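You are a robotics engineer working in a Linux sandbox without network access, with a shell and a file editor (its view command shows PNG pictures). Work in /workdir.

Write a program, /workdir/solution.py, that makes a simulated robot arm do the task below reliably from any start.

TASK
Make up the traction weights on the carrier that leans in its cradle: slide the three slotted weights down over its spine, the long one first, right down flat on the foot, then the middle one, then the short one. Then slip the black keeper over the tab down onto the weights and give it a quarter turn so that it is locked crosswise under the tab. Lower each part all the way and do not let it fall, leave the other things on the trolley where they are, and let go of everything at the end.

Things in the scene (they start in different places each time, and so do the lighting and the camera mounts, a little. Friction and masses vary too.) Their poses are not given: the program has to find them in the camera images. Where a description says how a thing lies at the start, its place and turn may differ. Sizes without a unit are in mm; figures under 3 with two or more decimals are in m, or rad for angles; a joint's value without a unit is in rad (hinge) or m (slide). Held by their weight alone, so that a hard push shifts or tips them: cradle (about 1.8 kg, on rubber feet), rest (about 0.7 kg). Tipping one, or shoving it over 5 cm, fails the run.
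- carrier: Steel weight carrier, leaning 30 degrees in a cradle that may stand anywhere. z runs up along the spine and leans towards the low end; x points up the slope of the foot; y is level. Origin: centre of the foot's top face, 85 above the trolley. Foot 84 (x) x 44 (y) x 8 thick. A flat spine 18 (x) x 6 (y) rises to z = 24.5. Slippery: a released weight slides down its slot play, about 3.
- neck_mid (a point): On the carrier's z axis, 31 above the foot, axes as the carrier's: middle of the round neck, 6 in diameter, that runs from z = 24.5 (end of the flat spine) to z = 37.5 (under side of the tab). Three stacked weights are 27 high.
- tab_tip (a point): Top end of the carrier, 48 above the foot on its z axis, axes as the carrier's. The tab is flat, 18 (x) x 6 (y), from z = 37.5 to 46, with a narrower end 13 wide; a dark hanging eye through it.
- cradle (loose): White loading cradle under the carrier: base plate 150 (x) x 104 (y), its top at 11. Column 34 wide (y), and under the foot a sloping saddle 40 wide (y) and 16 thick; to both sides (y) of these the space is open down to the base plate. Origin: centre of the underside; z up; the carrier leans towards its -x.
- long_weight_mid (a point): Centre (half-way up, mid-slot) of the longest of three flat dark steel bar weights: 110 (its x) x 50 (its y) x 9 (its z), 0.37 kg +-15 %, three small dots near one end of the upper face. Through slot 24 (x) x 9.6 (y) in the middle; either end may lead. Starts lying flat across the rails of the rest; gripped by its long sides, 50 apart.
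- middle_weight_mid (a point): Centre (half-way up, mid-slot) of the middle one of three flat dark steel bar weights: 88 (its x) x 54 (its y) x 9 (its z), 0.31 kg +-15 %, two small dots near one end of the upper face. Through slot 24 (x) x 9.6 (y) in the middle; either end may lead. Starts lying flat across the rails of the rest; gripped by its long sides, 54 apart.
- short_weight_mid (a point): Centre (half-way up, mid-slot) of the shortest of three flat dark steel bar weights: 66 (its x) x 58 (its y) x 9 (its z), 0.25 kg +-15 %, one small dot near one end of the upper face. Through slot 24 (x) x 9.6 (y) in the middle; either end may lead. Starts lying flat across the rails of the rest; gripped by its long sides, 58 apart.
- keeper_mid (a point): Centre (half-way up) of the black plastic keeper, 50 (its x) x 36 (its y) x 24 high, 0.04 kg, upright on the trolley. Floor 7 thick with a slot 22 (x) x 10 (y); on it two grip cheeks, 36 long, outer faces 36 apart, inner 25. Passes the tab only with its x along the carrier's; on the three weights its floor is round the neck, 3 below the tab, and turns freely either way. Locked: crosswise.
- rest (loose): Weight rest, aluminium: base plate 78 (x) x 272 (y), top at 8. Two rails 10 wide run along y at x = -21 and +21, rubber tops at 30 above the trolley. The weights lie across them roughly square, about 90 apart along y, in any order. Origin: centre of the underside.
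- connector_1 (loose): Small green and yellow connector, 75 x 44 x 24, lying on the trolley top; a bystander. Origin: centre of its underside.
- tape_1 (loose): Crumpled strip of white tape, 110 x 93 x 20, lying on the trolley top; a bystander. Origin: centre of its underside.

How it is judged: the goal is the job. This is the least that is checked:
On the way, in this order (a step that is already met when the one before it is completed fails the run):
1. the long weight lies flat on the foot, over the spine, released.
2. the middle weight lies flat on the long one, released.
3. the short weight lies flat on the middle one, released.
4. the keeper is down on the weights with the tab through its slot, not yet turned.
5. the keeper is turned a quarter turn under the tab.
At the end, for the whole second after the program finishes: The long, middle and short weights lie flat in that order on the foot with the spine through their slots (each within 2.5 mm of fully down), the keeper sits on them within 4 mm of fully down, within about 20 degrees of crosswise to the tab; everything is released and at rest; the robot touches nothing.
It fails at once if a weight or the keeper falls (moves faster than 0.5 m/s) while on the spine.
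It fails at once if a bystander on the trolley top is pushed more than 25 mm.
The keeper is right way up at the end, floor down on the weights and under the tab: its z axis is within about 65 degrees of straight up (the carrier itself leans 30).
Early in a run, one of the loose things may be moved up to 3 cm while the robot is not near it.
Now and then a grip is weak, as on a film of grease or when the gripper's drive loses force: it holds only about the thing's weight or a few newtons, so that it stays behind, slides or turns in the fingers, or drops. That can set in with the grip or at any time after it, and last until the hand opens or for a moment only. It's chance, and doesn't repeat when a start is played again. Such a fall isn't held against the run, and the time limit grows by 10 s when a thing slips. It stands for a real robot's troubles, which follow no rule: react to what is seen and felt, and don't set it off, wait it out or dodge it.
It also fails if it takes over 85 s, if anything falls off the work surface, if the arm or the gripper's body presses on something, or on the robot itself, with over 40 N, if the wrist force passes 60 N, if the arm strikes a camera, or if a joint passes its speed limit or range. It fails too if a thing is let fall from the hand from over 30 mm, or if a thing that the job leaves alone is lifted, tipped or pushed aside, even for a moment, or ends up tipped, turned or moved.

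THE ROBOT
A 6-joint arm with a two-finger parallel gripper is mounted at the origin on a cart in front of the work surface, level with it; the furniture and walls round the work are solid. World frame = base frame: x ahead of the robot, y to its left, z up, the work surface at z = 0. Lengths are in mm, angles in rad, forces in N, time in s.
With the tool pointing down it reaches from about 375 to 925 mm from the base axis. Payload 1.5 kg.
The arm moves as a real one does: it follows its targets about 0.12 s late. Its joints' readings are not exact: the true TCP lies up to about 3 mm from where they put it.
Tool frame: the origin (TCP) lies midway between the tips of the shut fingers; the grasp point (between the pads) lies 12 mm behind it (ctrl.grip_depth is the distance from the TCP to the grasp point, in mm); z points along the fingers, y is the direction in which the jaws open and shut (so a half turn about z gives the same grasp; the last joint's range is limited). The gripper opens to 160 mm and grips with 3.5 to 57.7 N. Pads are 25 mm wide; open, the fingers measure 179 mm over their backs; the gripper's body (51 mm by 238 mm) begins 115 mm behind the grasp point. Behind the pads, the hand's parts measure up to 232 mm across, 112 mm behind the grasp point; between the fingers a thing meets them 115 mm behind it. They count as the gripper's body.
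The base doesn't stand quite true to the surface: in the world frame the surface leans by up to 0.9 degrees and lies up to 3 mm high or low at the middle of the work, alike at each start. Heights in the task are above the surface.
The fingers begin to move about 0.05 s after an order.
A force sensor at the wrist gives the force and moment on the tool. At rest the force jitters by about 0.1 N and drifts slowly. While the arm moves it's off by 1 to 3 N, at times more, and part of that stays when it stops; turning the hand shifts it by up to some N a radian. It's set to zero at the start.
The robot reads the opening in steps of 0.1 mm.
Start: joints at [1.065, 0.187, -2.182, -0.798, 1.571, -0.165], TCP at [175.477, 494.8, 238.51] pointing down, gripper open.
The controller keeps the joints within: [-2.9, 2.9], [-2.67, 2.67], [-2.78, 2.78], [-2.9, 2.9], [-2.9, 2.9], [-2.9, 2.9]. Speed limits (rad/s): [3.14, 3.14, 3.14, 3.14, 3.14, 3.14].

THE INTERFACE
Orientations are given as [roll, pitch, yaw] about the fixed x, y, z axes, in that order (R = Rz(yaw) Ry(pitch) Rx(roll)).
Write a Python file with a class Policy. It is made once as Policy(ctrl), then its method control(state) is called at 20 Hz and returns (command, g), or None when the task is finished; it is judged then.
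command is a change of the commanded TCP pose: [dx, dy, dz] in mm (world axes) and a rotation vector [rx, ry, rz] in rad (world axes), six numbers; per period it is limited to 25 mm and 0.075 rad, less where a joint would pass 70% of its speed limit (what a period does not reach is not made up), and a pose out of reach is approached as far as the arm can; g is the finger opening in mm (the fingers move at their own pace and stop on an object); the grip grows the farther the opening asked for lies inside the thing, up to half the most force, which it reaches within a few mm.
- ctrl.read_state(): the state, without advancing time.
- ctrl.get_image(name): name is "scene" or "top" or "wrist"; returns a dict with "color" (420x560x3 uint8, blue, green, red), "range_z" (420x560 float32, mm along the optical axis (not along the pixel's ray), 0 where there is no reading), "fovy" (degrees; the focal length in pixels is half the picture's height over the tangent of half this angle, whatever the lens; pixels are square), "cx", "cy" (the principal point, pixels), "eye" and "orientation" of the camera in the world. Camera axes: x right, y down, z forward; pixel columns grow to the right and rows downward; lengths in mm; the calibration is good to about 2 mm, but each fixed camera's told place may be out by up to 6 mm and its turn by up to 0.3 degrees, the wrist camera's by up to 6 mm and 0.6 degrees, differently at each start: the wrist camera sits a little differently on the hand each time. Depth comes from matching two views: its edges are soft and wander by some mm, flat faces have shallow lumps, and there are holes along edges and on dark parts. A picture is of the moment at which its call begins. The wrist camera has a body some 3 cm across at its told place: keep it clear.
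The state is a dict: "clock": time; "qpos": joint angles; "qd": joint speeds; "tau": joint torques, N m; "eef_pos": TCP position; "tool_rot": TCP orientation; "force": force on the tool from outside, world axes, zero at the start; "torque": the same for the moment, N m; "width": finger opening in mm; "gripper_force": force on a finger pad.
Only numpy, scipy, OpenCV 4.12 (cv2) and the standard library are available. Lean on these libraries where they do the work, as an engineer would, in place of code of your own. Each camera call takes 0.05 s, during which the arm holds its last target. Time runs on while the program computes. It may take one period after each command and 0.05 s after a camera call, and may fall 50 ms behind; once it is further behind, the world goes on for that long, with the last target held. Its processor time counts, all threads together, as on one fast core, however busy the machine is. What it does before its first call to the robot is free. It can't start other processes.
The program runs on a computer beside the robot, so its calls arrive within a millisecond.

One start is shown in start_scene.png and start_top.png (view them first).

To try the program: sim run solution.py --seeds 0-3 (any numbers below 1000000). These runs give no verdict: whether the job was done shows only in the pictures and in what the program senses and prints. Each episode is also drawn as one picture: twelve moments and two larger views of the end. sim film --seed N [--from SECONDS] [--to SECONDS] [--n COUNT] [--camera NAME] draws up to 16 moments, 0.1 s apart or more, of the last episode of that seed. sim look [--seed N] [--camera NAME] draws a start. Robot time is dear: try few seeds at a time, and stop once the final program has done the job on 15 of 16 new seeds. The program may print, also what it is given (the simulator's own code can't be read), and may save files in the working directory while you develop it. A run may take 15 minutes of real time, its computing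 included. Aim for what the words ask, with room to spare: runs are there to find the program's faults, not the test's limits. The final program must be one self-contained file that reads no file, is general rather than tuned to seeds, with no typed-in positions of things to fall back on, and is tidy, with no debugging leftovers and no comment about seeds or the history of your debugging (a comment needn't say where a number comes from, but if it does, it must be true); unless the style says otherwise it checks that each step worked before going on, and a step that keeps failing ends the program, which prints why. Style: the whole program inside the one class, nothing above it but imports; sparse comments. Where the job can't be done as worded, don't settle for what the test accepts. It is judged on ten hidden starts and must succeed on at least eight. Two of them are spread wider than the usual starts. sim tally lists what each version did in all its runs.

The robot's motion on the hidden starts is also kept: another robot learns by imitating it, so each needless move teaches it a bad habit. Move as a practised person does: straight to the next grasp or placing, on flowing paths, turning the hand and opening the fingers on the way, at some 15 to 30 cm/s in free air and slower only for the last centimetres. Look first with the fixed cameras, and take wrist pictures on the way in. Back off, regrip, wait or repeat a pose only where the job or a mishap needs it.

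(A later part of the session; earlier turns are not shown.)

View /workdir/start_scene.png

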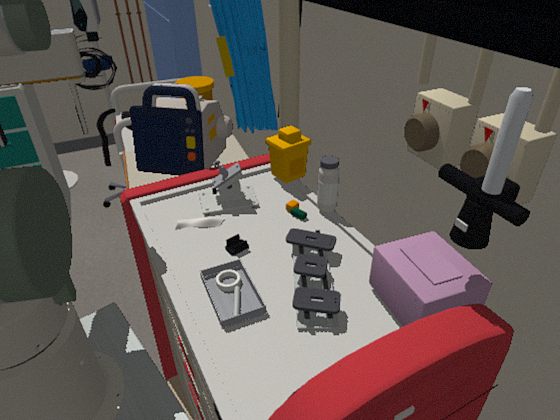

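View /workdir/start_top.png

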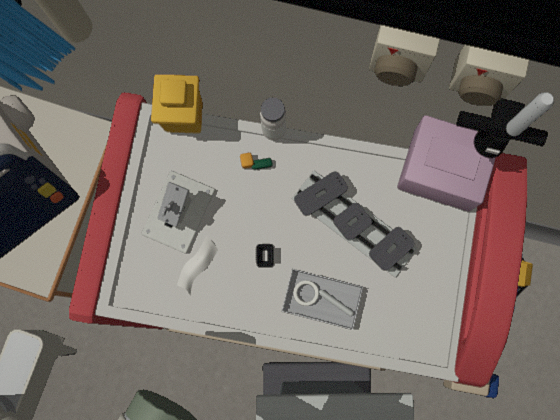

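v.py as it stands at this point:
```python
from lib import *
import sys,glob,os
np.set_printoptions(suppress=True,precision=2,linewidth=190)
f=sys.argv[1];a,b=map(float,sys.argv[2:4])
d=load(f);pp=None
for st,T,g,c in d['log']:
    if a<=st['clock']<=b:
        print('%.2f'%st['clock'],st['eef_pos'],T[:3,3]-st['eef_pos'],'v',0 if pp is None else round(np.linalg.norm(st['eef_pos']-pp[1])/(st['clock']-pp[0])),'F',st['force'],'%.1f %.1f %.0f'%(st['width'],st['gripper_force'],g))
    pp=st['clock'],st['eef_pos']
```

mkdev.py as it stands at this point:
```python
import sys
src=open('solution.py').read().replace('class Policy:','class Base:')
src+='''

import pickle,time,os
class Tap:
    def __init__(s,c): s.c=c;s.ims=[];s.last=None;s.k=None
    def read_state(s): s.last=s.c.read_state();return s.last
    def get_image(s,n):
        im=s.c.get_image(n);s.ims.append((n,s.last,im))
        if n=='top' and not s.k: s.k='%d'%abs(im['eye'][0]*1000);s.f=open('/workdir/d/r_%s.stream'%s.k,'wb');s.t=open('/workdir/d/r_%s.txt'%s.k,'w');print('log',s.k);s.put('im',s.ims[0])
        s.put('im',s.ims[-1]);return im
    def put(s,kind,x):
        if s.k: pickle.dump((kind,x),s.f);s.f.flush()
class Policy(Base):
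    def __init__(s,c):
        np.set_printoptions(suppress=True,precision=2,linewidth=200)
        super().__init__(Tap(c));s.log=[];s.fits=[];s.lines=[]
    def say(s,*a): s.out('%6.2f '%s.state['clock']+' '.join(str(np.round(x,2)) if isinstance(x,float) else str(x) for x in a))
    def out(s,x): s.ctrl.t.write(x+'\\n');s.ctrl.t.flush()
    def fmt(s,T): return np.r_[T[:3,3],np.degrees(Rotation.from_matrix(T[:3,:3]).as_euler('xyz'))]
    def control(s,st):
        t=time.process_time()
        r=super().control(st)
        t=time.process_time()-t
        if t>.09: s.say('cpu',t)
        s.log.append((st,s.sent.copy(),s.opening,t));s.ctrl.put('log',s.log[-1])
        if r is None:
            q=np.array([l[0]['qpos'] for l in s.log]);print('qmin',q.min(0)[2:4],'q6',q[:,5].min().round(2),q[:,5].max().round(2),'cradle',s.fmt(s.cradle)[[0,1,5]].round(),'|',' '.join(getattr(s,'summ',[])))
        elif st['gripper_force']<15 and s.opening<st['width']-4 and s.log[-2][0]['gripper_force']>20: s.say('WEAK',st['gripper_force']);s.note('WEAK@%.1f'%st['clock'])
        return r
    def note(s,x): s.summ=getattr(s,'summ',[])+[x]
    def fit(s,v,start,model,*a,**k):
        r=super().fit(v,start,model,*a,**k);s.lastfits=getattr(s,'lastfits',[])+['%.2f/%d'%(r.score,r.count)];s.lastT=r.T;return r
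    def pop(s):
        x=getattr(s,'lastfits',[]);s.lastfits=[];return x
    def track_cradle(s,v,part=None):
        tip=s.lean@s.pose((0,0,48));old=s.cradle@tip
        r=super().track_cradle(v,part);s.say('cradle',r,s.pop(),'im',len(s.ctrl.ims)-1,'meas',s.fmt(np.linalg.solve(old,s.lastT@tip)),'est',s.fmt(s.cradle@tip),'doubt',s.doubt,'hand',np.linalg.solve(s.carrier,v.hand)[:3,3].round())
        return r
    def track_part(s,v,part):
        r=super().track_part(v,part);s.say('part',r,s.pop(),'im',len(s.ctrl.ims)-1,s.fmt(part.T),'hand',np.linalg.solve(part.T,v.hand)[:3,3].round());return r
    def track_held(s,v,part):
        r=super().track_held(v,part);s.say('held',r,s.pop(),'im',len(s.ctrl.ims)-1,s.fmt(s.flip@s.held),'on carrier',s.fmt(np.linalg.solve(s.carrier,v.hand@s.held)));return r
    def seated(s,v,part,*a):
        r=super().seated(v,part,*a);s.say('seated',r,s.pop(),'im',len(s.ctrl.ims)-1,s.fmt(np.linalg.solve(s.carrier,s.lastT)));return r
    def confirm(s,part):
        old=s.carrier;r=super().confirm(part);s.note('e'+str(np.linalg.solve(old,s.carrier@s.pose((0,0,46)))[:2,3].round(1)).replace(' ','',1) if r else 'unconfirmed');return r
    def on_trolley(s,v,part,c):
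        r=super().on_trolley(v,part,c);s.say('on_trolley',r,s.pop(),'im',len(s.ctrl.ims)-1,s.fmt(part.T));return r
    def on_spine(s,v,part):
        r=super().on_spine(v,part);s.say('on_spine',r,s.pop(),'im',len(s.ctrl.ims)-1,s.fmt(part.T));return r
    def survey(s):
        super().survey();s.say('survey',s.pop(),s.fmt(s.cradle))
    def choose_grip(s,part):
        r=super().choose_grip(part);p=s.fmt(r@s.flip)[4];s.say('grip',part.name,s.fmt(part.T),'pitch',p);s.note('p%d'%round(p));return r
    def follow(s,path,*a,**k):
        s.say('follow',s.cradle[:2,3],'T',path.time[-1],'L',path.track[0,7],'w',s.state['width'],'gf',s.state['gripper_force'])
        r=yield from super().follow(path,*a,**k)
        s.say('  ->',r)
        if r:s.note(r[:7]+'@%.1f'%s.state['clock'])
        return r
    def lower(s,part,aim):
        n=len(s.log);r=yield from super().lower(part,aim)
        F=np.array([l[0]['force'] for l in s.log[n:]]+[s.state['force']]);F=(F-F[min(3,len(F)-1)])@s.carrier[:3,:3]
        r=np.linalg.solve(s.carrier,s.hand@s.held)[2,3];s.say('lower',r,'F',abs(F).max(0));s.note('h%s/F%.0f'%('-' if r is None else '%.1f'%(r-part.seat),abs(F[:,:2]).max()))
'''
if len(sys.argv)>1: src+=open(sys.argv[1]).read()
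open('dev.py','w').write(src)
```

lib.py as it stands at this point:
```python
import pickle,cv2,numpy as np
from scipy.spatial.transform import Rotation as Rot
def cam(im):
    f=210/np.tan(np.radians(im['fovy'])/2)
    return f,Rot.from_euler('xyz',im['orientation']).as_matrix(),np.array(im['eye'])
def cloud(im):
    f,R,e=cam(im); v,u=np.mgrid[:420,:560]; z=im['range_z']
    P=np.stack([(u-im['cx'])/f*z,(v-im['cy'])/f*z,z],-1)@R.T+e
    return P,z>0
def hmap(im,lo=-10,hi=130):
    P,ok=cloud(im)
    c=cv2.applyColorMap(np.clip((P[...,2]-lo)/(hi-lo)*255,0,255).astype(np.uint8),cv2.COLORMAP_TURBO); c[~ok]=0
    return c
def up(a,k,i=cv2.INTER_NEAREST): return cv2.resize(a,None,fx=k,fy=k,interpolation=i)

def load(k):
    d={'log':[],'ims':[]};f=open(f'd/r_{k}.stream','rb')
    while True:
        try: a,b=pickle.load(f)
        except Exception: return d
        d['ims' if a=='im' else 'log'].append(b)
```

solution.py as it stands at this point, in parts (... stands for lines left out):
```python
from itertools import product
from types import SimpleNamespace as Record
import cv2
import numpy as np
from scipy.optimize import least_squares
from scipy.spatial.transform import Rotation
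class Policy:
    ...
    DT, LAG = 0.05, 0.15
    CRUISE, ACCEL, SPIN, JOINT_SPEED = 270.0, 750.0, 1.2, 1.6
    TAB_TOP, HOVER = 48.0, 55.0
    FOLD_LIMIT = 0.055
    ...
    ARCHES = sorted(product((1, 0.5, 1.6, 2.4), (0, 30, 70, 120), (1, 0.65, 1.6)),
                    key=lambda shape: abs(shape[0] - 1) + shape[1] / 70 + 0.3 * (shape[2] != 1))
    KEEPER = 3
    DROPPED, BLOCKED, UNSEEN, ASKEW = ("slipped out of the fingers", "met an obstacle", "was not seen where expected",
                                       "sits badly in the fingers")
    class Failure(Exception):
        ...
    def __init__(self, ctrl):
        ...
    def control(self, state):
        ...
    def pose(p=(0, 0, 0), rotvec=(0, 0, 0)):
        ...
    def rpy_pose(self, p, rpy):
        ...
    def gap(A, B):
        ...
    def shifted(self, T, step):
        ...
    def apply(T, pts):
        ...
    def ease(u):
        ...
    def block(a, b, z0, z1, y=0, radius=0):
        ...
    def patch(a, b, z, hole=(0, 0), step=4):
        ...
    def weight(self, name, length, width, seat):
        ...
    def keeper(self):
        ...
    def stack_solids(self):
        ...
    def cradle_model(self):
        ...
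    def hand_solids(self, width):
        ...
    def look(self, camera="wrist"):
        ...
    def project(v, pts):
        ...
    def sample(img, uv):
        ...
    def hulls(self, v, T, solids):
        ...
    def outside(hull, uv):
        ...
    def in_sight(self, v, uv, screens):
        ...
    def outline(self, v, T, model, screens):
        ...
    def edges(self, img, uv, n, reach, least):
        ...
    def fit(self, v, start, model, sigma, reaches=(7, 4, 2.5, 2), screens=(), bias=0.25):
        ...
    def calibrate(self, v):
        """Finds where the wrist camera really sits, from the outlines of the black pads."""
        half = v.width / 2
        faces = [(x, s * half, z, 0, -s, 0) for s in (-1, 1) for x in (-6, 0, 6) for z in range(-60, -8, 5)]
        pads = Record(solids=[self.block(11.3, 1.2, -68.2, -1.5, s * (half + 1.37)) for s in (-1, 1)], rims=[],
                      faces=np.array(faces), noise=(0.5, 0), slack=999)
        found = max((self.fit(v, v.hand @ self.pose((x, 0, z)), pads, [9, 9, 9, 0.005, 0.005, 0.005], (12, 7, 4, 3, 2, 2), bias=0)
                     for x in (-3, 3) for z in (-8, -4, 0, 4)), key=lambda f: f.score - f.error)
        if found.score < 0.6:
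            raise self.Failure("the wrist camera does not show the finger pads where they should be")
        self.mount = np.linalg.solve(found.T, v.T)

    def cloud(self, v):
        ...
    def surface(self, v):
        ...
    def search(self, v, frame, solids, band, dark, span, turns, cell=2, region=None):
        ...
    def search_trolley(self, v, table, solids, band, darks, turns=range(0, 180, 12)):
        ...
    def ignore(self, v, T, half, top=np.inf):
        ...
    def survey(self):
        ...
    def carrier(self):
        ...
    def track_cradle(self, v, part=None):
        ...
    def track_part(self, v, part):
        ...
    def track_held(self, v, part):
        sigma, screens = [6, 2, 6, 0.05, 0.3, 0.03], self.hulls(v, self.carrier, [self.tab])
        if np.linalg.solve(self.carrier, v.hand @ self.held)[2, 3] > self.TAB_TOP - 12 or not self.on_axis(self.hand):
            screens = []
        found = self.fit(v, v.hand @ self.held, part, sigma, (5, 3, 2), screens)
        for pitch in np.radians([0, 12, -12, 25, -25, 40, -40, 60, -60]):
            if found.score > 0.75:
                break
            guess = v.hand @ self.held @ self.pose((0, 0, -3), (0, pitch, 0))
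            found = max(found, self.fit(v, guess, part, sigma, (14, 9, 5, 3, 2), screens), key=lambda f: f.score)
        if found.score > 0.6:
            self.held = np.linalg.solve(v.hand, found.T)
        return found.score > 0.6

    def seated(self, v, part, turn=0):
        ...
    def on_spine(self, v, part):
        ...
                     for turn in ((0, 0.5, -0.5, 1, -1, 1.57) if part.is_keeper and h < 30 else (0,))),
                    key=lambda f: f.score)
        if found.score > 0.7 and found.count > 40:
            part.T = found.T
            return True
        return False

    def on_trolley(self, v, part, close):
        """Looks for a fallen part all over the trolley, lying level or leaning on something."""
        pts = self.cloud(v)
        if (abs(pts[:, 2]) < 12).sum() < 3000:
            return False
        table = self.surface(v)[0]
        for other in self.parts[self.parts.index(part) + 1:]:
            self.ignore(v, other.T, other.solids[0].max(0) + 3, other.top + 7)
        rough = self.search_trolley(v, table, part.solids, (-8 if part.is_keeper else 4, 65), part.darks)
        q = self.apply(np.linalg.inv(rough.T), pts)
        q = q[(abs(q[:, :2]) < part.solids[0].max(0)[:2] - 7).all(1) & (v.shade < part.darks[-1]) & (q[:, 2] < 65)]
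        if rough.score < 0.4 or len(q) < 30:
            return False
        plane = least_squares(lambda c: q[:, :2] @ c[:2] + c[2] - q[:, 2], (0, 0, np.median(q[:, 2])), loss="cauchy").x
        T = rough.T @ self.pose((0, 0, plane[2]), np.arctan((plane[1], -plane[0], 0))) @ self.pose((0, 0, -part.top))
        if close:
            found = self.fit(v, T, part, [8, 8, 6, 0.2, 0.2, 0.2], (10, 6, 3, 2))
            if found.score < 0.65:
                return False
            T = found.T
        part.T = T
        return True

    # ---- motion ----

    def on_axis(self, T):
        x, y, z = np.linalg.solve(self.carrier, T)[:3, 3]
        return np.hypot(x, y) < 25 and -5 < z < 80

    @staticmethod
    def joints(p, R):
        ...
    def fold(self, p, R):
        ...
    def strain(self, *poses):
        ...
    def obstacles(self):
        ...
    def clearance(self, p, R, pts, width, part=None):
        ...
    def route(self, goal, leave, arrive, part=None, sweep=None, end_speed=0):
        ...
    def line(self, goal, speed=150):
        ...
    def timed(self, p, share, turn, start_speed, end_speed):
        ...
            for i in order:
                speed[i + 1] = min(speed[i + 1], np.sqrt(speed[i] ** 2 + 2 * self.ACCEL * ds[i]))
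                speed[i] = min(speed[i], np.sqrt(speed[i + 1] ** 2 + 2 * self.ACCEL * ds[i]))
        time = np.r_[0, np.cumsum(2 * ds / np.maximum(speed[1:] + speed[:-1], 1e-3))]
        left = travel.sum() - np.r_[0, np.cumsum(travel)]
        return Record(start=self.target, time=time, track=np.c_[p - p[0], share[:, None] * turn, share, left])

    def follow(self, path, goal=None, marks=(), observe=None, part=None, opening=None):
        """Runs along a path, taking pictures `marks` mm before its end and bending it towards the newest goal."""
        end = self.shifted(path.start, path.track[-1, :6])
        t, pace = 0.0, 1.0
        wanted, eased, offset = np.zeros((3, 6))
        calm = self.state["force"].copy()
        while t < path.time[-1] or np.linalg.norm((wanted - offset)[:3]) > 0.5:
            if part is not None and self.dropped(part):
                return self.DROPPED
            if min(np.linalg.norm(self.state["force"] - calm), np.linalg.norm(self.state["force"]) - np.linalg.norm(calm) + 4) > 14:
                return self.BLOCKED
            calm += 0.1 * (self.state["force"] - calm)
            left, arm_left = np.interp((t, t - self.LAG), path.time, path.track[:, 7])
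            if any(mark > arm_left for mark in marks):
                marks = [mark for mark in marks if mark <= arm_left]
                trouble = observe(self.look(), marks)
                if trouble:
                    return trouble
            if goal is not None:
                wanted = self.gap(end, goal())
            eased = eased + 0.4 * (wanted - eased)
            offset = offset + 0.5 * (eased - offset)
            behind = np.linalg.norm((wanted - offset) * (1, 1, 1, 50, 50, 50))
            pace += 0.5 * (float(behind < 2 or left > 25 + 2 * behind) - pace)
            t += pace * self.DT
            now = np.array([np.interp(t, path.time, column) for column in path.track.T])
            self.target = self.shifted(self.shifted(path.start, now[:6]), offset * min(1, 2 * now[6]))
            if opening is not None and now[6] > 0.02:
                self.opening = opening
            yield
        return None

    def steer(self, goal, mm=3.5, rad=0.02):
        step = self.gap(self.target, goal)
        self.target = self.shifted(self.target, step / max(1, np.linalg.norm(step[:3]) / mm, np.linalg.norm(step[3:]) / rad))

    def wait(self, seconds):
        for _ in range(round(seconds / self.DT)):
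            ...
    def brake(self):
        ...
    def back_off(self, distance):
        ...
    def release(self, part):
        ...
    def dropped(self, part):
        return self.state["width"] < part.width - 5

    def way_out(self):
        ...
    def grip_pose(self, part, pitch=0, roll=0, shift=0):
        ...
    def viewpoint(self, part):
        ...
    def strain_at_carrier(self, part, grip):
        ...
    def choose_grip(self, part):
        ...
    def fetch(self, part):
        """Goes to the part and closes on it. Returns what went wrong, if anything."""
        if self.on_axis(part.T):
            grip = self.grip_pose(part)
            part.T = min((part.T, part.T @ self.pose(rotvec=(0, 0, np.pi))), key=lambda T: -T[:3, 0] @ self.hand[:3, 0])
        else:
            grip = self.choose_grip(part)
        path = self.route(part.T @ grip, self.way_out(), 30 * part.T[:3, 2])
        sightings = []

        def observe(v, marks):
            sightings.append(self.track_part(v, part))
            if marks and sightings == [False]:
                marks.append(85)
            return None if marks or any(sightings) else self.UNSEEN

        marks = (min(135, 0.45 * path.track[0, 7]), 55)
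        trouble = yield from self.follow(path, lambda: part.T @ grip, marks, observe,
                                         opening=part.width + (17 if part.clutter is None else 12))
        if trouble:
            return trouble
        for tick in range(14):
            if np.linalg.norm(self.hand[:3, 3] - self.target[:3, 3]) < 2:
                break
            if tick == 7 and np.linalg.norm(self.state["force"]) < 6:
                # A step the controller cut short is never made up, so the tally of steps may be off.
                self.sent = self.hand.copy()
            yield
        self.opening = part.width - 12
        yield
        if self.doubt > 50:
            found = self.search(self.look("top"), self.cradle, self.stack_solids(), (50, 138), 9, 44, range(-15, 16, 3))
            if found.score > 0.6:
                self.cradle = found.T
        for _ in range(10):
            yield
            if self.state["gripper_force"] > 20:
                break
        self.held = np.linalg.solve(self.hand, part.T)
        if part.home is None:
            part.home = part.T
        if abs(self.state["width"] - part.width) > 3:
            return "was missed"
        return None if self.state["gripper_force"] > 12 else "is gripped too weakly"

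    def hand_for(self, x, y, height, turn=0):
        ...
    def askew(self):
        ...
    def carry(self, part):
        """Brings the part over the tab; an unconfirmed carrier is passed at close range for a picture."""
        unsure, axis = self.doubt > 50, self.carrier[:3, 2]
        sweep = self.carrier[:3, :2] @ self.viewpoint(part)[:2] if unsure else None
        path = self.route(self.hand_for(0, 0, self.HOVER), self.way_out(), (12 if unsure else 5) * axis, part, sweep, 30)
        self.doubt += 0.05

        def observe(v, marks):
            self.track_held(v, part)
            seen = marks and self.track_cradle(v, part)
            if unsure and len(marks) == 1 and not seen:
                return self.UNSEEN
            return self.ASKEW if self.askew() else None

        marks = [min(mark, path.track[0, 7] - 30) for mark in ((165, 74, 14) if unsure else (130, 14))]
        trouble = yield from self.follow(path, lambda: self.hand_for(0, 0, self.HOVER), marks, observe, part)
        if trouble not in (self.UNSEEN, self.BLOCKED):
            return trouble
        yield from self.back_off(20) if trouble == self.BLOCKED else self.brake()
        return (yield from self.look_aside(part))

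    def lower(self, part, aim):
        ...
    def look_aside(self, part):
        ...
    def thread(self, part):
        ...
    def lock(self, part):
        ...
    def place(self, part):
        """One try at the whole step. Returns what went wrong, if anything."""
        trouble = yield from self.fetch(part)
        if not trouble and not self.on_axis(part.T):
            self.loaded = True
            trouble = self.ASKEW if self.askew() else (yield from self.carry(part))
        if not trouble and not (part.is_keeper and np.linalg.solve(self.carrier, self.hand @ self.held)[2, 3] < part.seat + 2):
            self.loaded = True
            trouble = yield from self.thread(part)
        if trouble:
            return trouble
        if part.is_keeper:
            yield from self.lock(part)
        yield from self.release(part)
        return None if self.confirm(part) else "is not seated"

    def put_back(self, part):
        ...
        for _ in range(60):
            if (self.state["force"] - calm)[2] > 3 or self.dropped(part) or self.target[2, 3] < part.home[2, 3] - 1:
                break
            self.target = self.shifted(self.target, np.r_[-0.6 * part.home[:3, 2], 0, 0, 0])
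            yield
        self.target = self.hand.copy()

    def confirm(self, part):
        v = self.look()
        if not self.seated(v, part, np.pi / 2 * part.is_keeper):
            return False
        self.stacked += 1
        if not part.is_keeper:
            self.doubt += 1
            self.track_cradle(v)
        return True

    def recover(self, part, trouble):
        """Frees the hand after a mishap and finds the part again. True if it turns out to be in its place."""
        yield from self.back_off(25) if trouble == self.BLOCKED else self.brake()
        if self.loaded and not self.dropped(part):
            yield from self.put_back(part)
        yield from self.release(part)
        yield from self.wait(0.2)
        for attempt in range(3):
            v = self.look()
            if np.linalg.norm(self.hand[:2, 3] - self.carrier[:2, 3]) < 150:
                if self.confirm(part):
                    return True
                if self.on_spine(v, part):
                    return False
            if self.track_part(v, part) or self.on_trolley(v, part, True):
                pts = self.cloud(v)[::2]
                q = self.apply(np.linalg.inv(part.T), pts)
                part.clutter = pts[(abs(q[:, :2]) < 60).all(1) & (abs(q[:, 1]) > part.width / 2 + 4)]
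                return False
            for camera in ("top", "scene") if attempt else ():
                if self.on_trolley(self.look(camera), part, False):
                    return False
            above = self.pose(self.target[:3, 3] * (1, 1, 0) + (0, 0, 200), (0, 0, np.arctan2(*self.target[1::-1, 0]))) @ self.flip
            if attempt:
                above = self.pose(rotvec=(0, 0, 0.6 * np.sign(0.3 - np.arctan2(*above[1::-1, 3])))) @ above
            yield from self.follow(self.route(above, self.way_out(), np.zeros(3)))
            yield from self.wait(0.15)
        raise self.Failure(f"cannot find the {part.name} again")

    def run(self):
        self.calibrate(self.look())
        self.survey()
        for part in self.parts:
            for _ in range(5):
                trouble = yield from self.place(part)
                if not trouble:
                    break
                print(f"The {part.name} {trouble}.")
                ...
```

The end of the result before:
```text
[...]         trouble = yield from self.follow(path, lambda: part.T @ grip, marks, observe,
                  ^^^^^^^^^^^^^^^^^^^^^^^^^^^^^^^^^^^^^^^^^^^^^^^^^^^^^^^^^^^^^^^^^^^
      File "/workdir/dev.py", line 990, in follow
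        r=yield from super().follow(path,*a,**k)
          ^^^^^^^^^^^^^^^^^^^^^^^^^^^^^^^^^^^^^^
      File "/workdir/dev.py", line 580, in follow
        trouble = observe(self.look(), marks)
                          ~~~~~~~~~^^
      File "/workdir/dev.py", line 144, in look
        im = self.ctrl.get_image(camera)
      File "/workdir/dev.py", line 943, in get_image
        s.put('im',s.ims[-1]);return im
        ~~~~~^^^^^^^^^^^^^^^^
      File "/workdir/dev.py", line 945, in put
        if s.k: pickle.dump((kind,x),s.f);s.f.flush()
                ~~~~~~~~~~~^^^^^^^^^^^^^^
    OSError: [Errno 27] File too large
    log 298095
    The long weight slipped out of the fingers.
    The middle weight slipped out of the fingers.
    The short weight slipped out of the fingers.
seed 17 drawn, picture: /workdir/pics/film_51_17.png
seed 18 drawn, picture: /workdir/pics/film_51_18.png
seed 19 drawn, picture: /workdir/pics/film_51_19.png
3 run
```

```bash
cd /workdir; cut -c1-200 d/r_287544.txt; python3 v.py 287544 17.3 18; wc -l solution.py; tail -n 12 d/r_298095.txt | cut -c1-170
```

View /workdir/pics/film_51_18.png

```text
  0.00 survey ['0.98/179', '0.98/180', '0.98/179', '0.98/180', '0.98/179', '0.98/181', '0.98/180', '0.98/180'] [527.97 219.03  -5.2    0.75   0.85  -2.99]
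  0.00 grip long weight [471.39  19.99  22.84   0.46   1.04 -21.  ] pitch 0.0
  0.00 follow [527.97 219.03] T 2.92 L 626.58 w 160.01 gf 0.0
  0.00 cpu 0.21
  2.41 part True ['0.96/147'] im 2 [466.98  16.99  28.02   0.7    0.95 -22.72] hand [-53.  44.  71.]
  2.76 part True ['0.94/159'] im 3 [466.59  17.19  28.33   0.39   0.63 -22.89] hand [-2.  4. 40.]
  3.26   -> None
  3.46 follow [528.07 221.03] T 1.71 L 270.55 w 49.72 gf 28.83
  4.11 INJECT air
  4.21 WEAK 0.0
  4.31 held True ['0.00/51', '0.06/70', '0.00/52', '0.00/51', '0.00/45', '0.05/61', '0.00/54', '0.95/120'] im 5 [-28.94  -5.01 -85.34 -31.28   5.08   1.24] on carrier [ -59.96 -152.69  -24.15  -33.73 
  4.31 cradle True ['0.33/71', '0.72/158'] im 5 meas [-6.49 -6.74 10.36 -1.66 -0.25 -2.8 ] est [494.78 216.2  127.47   0.72 -29.28  -9.57] doubt 1.39 hand [   0. -143.   39.]
  4.31   -> sits badly in the fingers
  4.51 follow [517.13 213.97] T 1.29 L 133.23 w 47.57 gf 0.0
  4.56   -> slipped out of the fingers
  4.96 seated False ['0.38/41'] im 7 [-6.26  2.78 -8.99 -0.27  0.06 -0.36]
  4.96 on_spine False ['0.39/42', '0.50/50', '0.23/55', '0.09/29', '0.01/26', '0.02/28', '0.00/24', '0.00/12'] im 7 [466.59  17.19  28.33   0.39   0.63 -22.89]
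  4.96 part False ['0.11/12', '0.13/15'] im 7 [466.59  17.19  28.33   0.39   0.63 -22.89] hand [-24.  86. 100.]
  4.96 on_trolley True ['0.99/130'] im 7 [474.83 117.75  -0.41   0.94   0.26  27.57]
  4.96 grip long weight [474.83 117.75  -0.41   0.94   0.26  27.57] pitch 0.0
  4.96 follow [517.13 213.97] T 1.29 L 128.9 w 67.91 gf 0.0
  4.96 cpu 0.18
  6.02 part True ['1.00/162'] im 8 [475.15 117.52  -0.8    0.63   0.1   27.71] hand [ 0. -2. 51.]
  6.12 part True ['1.00/173'] im 9 [474.76 117.37  -0.84   0.89  -0.05  27.58] hand [-0. -1. 35.]
  6.57   -> None
  6.77 follow [517.13 213.97] T 1.51 L 229.52 w 49.72 gf 20.58
  7.52 held True ['1.00/120'] im 10 [-0.1   0.03 -0.79  0.37  0.28  0.09] on carrier [-18.53 -72.17  38.41  11.1   17.49  26.46]
  7.52 cradle True ['0.80/201'] im 10 meas [-0.37 -1.57 -0.42 -0.31  0.21 -0.53] est [494.45 214.8  126.96   0.7  -29.09 -10.12] doubt 0.13 hand [-17. -71.  39.]
  8.27 held True ['0.98/119'] im 11 [-0.51 -0.05 -0.85 -0.24  0.37 -0.  ] on carrier [-1.52  1.36 63.56 -0.39  0.3   0.19]
  8.42   -> None
 10.67 lower -0.45 F [ 2.83  0.7  10.72]
 10.67 held True ['0.98/113'] im 12 [-0.51 -0.09 -0.83 -0.16  0.42 -0.04] on carrier [ 0.76  0.24 -0.44  0.13 -0.12 -0.06]
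 10.87 seated True ['0.97/154'] im 13 [-2.74  0.26 -0.39  0.1   0.02 -0.03]
 10.87 cradle True ['0.90/77'] im 13 meas [ 0.39 -0.01 -0.34  0.07  0.17  0.18] est [494.91 214.72 126.86   0.68 -28.93  -9.94] doubt 0.09 hand [2. 0. 1.]
 10.87 grip middle weight [ 467.08 -159.49   20.4     0.46    1.04  -20.99] pitch 0.0
 10.87 follow [516.46 212.4 ] T 2.52 L 494.68 w 61.92 gf 0.0
 12.72 part True ['0.95/117'] im 14 [ 461.9  -161.94   26.39    0.55    0.87  -15.84] hand [-17.  72.  75.]
 13.07 part True ['0.93/139'] im 15 [ 461.57 -161.89   26.58    0.61    0.31  -15.55] hand [ 0.  7. 44.]
 13.57   -> None
 13.82 follow [516.46 212.4 ] T 2.24 L 445.64 w 53.68 gf 28.84
 14.52 INJECT air
 14.62 WEAK 0.0
 14.97   -> slipped out of the fingers
 15.52 part False ['0.17/20', '0.12/20'] im 16 [ 461.57 -161.89   26.58    0.61    0.31  -15.55] hand [-54. 207. 115.]
 15.52 on_trolley False ['0.26/27'] im 16 [ 461.57 -161.89   26.58    0.61    0.31  -15.55]
 15.52 follow [516.46 212.4 ] T 0.72 L 56.16 w 71.87 gf 0.0
 16.32   -> None
 16.47 part False ['0.23/27', '0.00/7'] im 17 [ 461.57 -161.89   26.58    0.61    0.31  -15.55] hand [-56. 209. 170.]
 16.47 on_trolley False ['0.27/25'] im 17 [ 461.57 -161.89   26.58    0.61    0.31  -15.55]
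 16.47 on_trolley False [] im 18 [ 461.57 -161.89   26.58    0.61    0.31  -15.55]
 16.47 on_trolley True [] im 19 [476.14  18.32   1.8   -3.54  -0.26   3.02]
 16.47 grip middle weight [476.14  18.32   1.8   -3.54  -0.26   3.02] pitch 0.0
 16.47 follow [516.46 212.4 ] T 1.32 L 200.94 w 71.98 gf 0.0
 16.47 cpu 0.28
 17.48 part False ['0.20/26', '0.23/30'] im 20 [476.14  18.32   1.8   -3.54  -0.26   3.02] hand [ 1.  4. 79.]
 17.58 part False ['0.22/30', '0.22/31'] im 21 [476.14  18.32   1.8   -3.54  -0.26   3.02] hand [-2.  2. 53.]
 17.73 part False ['0.21/31', '0.21/31'] im 22 [476.14  18.32   1.8   -3.54  -0.26   3.02] hand [-0.  0. 39.]
 17.73   -> was not seen where expected
17.33 [473.56  34.29 121.39] [  0.58  -8.13 -42.96] v 281 F [ 0.44 -0.79 -0.11] 71.0 0.0 71
17.38 [474.4   31.65 107.77] [  0.43  -7.59 -42.32] v 278 F [1.05 0.15 0.23] 71.0 0.0 71
17.43 [475.32  29.13  94.26] [  0.02  -6.73 -40.34] v 275 F [ 0.9   0.04 -0.47] 71.0 0.0 71
17.48 [476.15  26.77  80.79] [ -0.48  -5.55 -36.64] v 274 F [ 1.21 -0.21 -1.24] 71.0 0.0 71
17.58 [474.06  23.11  55.06] [  1.8   -2.66 -19.17] v 261 F [ 0.66  0.68 -4.51] 71.0 0.0 71
17.68 [475.19  22.05  43.97] [  0.74  -2.06 -15.02] v 112 F [ 2.22  0.9  -1.3 ] 71.0 0.0 71
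17.73 [475.56  20.87  40.51] [  0.52  -1.5  -17.79] v 73 F [-1.51 -0.79  0.36] 71.0 0.0 71
17.83 [476.7   20.01  29.87] [ -0.52  -1.05 -11.3 ] v 107 F [-0.01  0.3  -2.49] 71.0 0.0 71
17.88 [476.2   19.89  25.91] [ 0.04 -1.13 -9.41] v 80 F [-0.39  0.08 -0.39] 71.0 0.0 71
17.93 [477.47  19.67  24.15] [-1.23 -0.91 -7.65] v 44 F [-24.45  11.77  48.11] 71.0 24.3 72
933 solution.py
 34.23 held True ['0.99/119'] im 35 [-0.96  0.17 -1.39 -0.56 -1.35  0.29] on carrier [ 43.34 -65.88  61.25  -0.48   7.35  -3.59]
 34.23 cradle False ['0.76/26'] im 35 meas [-0.81  0.42  0.91 -0.36 -0.16 -0.86] est [426.55 315.99 129.06   0.28 -29.06 -22.9 ] doubt 0.21 hand [ 44. -66.  62.]
 34.88 held True ['0.99/118'] im 36 [-0.87  0.01 -1.23 -0.47 -0.74  0.56] on carrier [-2.15 -1.21 63.56  0.08  0.91  0.41]
 34.98   -> None
 36.68 lower 17.99 F [1.27 1.1  7.4 ]
 36.68 held True ['0.92/98'] im 37 [-0.92  0.06 -1.08 -0.84 -0.44  0.66] on carrier [ 0.61  0.71 18.14 -0.22  0.17  0.04]
 36.88 seated True ['0.86/128'] im 38 [-3.28  0.53 17.84 -0.62 -0.13 -0.36]
 36.88 cradle True ['0.79/52'] im 38 meas [ 0.22 -0.15  0.04  0.18 -0.08  0.36] est [426.64 315.81 129.18   0.26 -29.12 -22.54] doubt 0.16 hand [ 2.  0. 20.]
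 36.88 grip keeper [458.32 147.53  -1.25   0.04   0.88 -48.  ] pitch 0.0
 36.88 follow [447.22 307.87] T 2.07 L 387.75 w 69.83 gf 0.0
 36.88 cpu 0.1
 38.28 part True ['0.22/15', '0.98/67'] im 39 [425.21 141.65   0.86  -0.8    0.36 -48.58] hand [ -9.  34. 127.]
```

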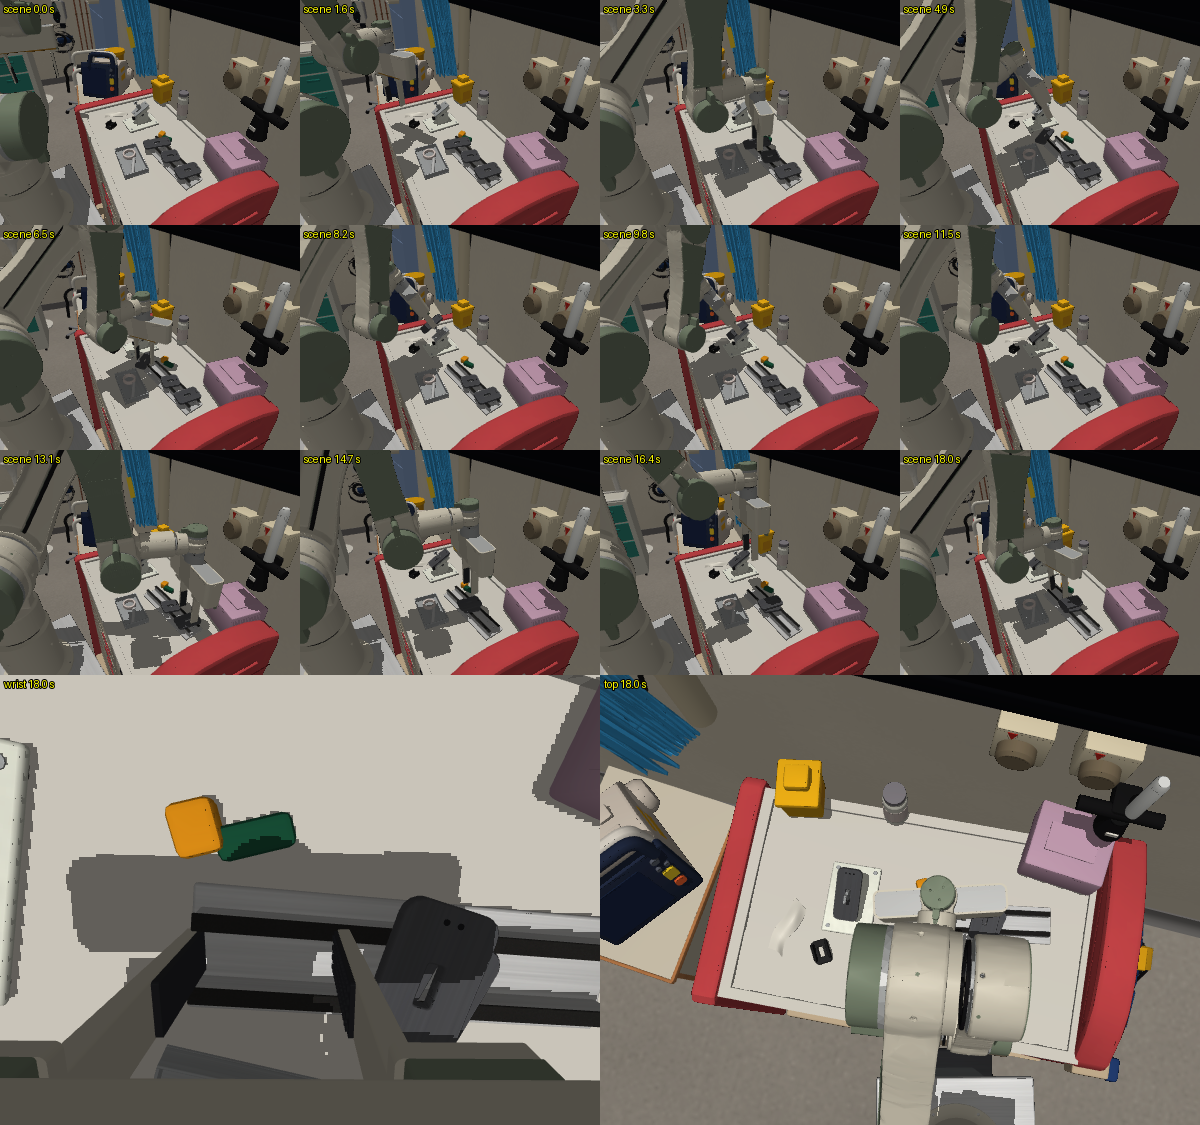

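```bash
cd /workdir; python3 - <<'E'
s=open('solution.py').read()
def rep(a,b,new):
    global s
    i=s.index(a);j=s.index(b,i) if b else len(s);s=s[:i]+new+s[j:]
def sub(a,b):
    global s
    assert s.count(a)==1,a;s=s.replace(a,b)
rep("    def on_trolley(","    # ---- motion",'''    def candidates(self, v, part):
        """Where a fallen part may lie, level or leaning on something; likeliest first."""
        pts, found = self.cloud(v), []
        if (abs(pts[:, 2]) < 12).sum() < 3000:
            return found
        table = self.surface(v)[0]
        for other in self.parts[self.stacked + 1:]:
            self.ignore(v, other.T, other.solids[0].max(0) + 3, other.top + 3)
        for band in ((-8, 32), (25, 65)) if part.is_keeper else ((4, 24), (11, 45), (33, 70)):
            rough = self.search_trolley(v, table, part.solids, band, part.darks)
            q = self.apply(np.linalg.inv(rough.T), pts)
            q = q[(abs(q[:, :2]) < (part.solids[0].max(0)[0] - 5, 9 if part.is_keeper else 20)).all(1)
                  & (v.shade < part.darks[-1]) & (q[:, 2] < 75)]
            if rough.score > 0.25 and len(q) > 30:
                a, b, c = least_squares(lambda k: q[:, :2] @ k[:2] + k[2] - q[:, 2], (0, 0, np.median(q[:, 2])), loss="cauchy").x
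                rough.T = rough.T @ self.pose((0, 0, c), np.arctan((b, -a, 0))) @ self.pose((0, 0, -part.top))
                found.append(rough)
        return [f.T for f in sorted(found, key=lambda f: -f.score)]

    def on_trolley(self, v, part):
        for guess in self.candidates(v, part):
            found = self.fit(v, guess, part, [12, 12, 6, 0.2, 0.2, 0.4], (14, 10, 7, 4, 2.5, 2))
            if found.score > 0.7 and found.count > 40:
                part.T = found.T
                return True
        return False

    def in_view(self, pts, part=None):
        """Whether the wrist camera would now see most of these points past the hand and its load."""
        v = Record(**{**vars(self.lens), "T": self.hand @ self.mount})
        screens = self.hulls(v, self.hand, self.hand_solids(self.state["width"]))
        if part is not None:
            screens += self.hulls(v, self.hand @ self.held, part.solids)
        return self.in_sight(v, self.project(v, self.apply(np.linalg.inv(v.T), pts)), screens).mean() > 0.7

''')
sub("        self.mount = np.linalg.solve(found.T, v.T)\n","        self.mount, self.lens = np.linalg.solve(found.T, v.T), v\n")
sub('''        if found.score > 0.6:
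            self.held = np.linalg.solve(v.hand, found.T)
        return found.score > 0.6
''','''        held = np.linalg.solve(v.hand, found.T)
        if found.score > 0.6 and (abs(held[:3, 3]) < (45, 5, 28)).all():
            self.held = held
''')
sub("< part.width - 5","< part.width - 3.5")
rep("    def follow(","    def steer(",'''    def follow(self, path, goal=None, watch=None, part=None, opening=None):
        """Runs along a path, bending it towards the newest goal. Returns what went wrong, if anything.

        watch.observe gets a wrist picture at each of watch.marks (mm before the end); the first mark waits for
        watch.ready, and the arm stops short by watch.hold.
        """
        end = self.shifted(path.start, path.track[-1, :6])
        t, t_arm, pace, pictures = 0.0, 0.0, 1.0, 0
        wanted, eased, offset = np.zeros((3, 6))
        calm = self.state["force"].copy()
        while t < path.time[-1] or np.linalg.norm((wanted - offset)[:3]) > 0.5:
            force = self.state["force"]
            if part is not None and self.dropped(part):
                return self.DROPPED
            if np.linalg.norm(force - calm) > 14 and np.linalg.norm(force) > np.linalg.norm(calm) + 10:
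                return self.BLOCKED
            calm += 0.1 * (force - calm)
            left, arm_left = np.interp((t, t_arm), path.time, path.track[:, 7])
            due = sum(mark > arm_left for mark in watch.marks) if watch else 0
            if due > 1 or due and (pictures or watch.ready()):
                watch.marks, pictures = watch.marks[due:], pictures + 1
                trouble = watch.observe(self.look())
                if trouble:
                    return trouble
            if goal is not None:
                wanted = self.gap(end, goal())
            eased = eased + 0.4 * (wanted - eased)
            offset = offset + 0.5 * (eased - offset)
            behind = np.linalg.norm((wanted - offset) * (1, 1, 1, 50, 50, 50))
            stop = behind > 2 and left < 25 + 2 * behind or watch is not None and left < watch.hold
            pace += 0.5 * ((not stop) - pace)
            t += pace * self.DT
            t_arm += (t - t_arm) * self.DT / (self.LAG + self.DT)
            now = np.array([np.interp(t, path.time, column) for column in path.track.T])
            self.target = self.shifted(self.shifted(path.start, now[:6]), offset * min(1, 2 * now[6]))
            if opening is not None and now[6] > 0.02:
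                self.opening = opening
            yield
        return None

''')
rep("        sightings = []","        if trouble:\n            return trouble\n        for tick",'''
        def observe(v):
            if self.track_part(v, part):
                watch.hold = 0
            return self.UNSEEN if watch.hold and not watch.marks else None

        watch = Record(marks=[135, 55], hold=50, observe=observe, ready=lambda: self.in_view(self.apply(part.T, part.faces[:, :3])))
        trouble = yield from self.follow(path, lambda: part.T @ grip, watch, opening=part.width + (17 if part.clutter is None else 12))
''')
rep("        def observe(v, marks):\n            self.track_held","        if trouble not in (self.UNSEEN",'''        def observe(v):
            self.track_held(v, part)
            seen = watch.marks and self.track_cradle(v, part)
            if unsure and len(watch.marks) == 1 and not seen:
                return self.UNSEEN
            return self.ASKEW if self.askew() else None

        watch = Record(marks=[175, 74, 14] if unsure else [140, 14], hold=0, observe=observe,
                       ready=lambda: self.in_view(self.apply(self.carrier, self.tab), part))
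        trouble = yield from self.follow(path, lambda: self.hand_for(0, 0, self.HOVER), watch, part)
''')
rep("    def recover(","    def run(",'''    def recover(self, part, trouble):
        """Frees the hand after a mishap and finds the part again. True if it turns out to be in its place."""
        spots = [self.hand[:2, 3] - 0.1 * self.velocity[:2]]
        yield from self.back_off(25) if trouble == self.BLOCKED else self.brake()
        if self.loaded and not self.dropped(part):
            yield from self.put_back(part)
        yield from self.release(part)
        yield from self.wait(0.2)
        for attempt in range(5):
            v = self.look()
            if np.linalg.norm(self.hand[:2, 3] - self.carrier[:2, 3]) < 110:
                if self.confirm(part, v):
                    return True
                if self.on_spine(v, part):
                    return False
            if self.track_part(v, part) or self.on_trolley(v, part):
                pts = self.cloud(v)[::2]
                q = self.apply(np.linalg.inv(part.T), pts)
                part.clutter = pts[(abs(q[:, :2]) < 60).all(1) & (abs(q[:, 1]) > part.width / 2 + 4)]
                return False
            if attempt == 1:
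                spots = [T[:2, 3] for camera in ("top", "scene") for T in self.candidates(self.look(camera), part)[:1]]
                spots.append((self.carrier[:2, 3] + (part.T if part.home is None else part.home)[:2, 3]) / 2)
            if not spots:
                break
            spot = spots.pop(0)
            bearing, reach = np.arctan2(spot[1], spot[0]), max(np.hypot(*spot) - 45, 410)
            above = self.pose(rotvec=(0, 0, bearing)) @ self.pose((reach, 0, 175)) @ self.flip
            yield from self.follow(self.route(above, self.way_out(), np.zeros(3)), opening=130)
            yield from self.wait(0.15)
        raise self.Failure(f"cannot find the {part.name} lying right way up on the trolley")

''')
sub("    def confirm(self, part):\n        v = self.look()\n","    def confirm(self, part, v):\n")
sub("None if self.confirm(part) else","None if self.confirm(part, self.look()) else")
open('solution.py','w').write(s)
s=open('mkdev.py').read()
s=s.replace("def confirm(s,part):","def confirm(s,part,v):").replace("super().confirm(part)","super().confirm(part,v)").replace("def on_trolley(s,v,part,c)","def on_trolley(s,v,part)").replace("on_trolley(v,part,c)","on_trolley(v,part)")
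s=s.replace("        if s.k: pickle.dump((kind,x),s.f);s.f.flush()","""        if s.k and kind=='im':
            n='/workdir/d/im_%s_%d.pkl'%(s.k,getattr(s,'n',0));s.n=getattr(s,'n',0)+1;pickle.dump(x,open(n,'wb'));x=n
        if s.k: pickle.dump((kind,x),s.f);s.f.flush()""")
open('mkdev.py','w').write(s)
s=open('lib.py').read().replace(".append(b)",".append(pickle.load(open(b,'rb')) if isinstance(b,str) else b)");open('lib.py','w').write(s)
E
rm d/r_*.stream; df -h . | tail -1
t(){ sed "s/PLANX/$1/" inj.txt > inj1.txt; python3 mkdev.py inj1.txt; sim run dev.py --seeds $2; }; t "{1:'air',2:'air',3:'air'}" 17-19
```

```text
/dev/vda        252G  2.9G   79G   4% /
seed 17: ran (29.89 s, 0.74 s of it while the program computed)
  peaks (forces smoothed over 0.04 s; joint_speed as a share of its limit): {'wrist_N': 8.25, 'joint_speed': 0.47}
  printed:
    log 313372
    The middle weight slipped out of the fingers.
    The short weight slipped out of the fingers.
    Stopped: cannot find the short weight lying right way up on the trolley
    qmin [-2.66 -2.27] q6 -0.19 0.84 cradle [599. 202. -10.] | p0 h-0.4/F1 e[-0.1-1. ] p0 WEAK@11.9 slipped@12.3 unconfirmed p0 h-0.2/F2 e[-0.3 0.2] p0 WEAK@21.8 slipped@22.2 unconfirmed
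seed 18: ran (42.56 s, 0.41 s of it while the program computed)
  peaks (forces smoothed over 0.04 s; joint_speed as a share of its limit): {'wrist_N': 11.63, 'joint_speed': 0.51}
  printed:
    log 287544
    The middle weight slipped out of the fingers.
    The middle weight slipped out of the fingers.
    The short weight slipped out of the fingers.
    The keeper slipped out of the fingers.
    qmin [-2.68 -2.52] q6 -1.1 0.5 cradle [517. 213. -10.] | p0 h-0.6/F2 e[-0. -0.4] p0 WEAK@11.7 slipped@12.1 p0 slipped@14.8 p0 h-0.6/F2 e[0.1 -0.2] p0 WEAK@23.9 slipped@24.2 unconfirmed p0 h-0.1/F2 e[-0.5 0.1] p0 WEAK@33.0 slipped@33.3 unconfirmed p0 h0.0/F3 e[-0.-0.]
seed 19: ran (42.94 s, 0.79 s of it while the program computed)
  peaks (forces smoothed over 0.04 s; joint_speed as a share of its limit): {'wrist_N': 10.41, 'joint_speed': 0.48}
  printed:
    log 298095
    The middle weight slipped out of the fingers.
    The short weight slipped out of the fingers.
    The keeper slipped out of the fingers.
    qmin [-2.69 -2.14] q6 -0.54 1.18 cradle [447. 308. -23.] | p0 h-0.7/F2 e[0.30.3] p0 WEAK@12.3 slipped@12.7 unconfirmed p8 h-0.4/F1 e[-0.7 0.3] p0 WEAK@23.3 slipped@23.6 unconfirmed p0 h-0.0/F1 e[0.2 -0.1] p0 WEAK@33.0 slipped@33.5 unconfirmed p0 h0.0/F2 e[-0. 0.]
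seed 17 drawn, picture: /workdir/pics/film_54_17.png
seed 18 drawn, picture: /workdir/pics/film_54_18.png
seed 19 drawn, picture: /workdir/pics/film_54_19.png
3 run
```

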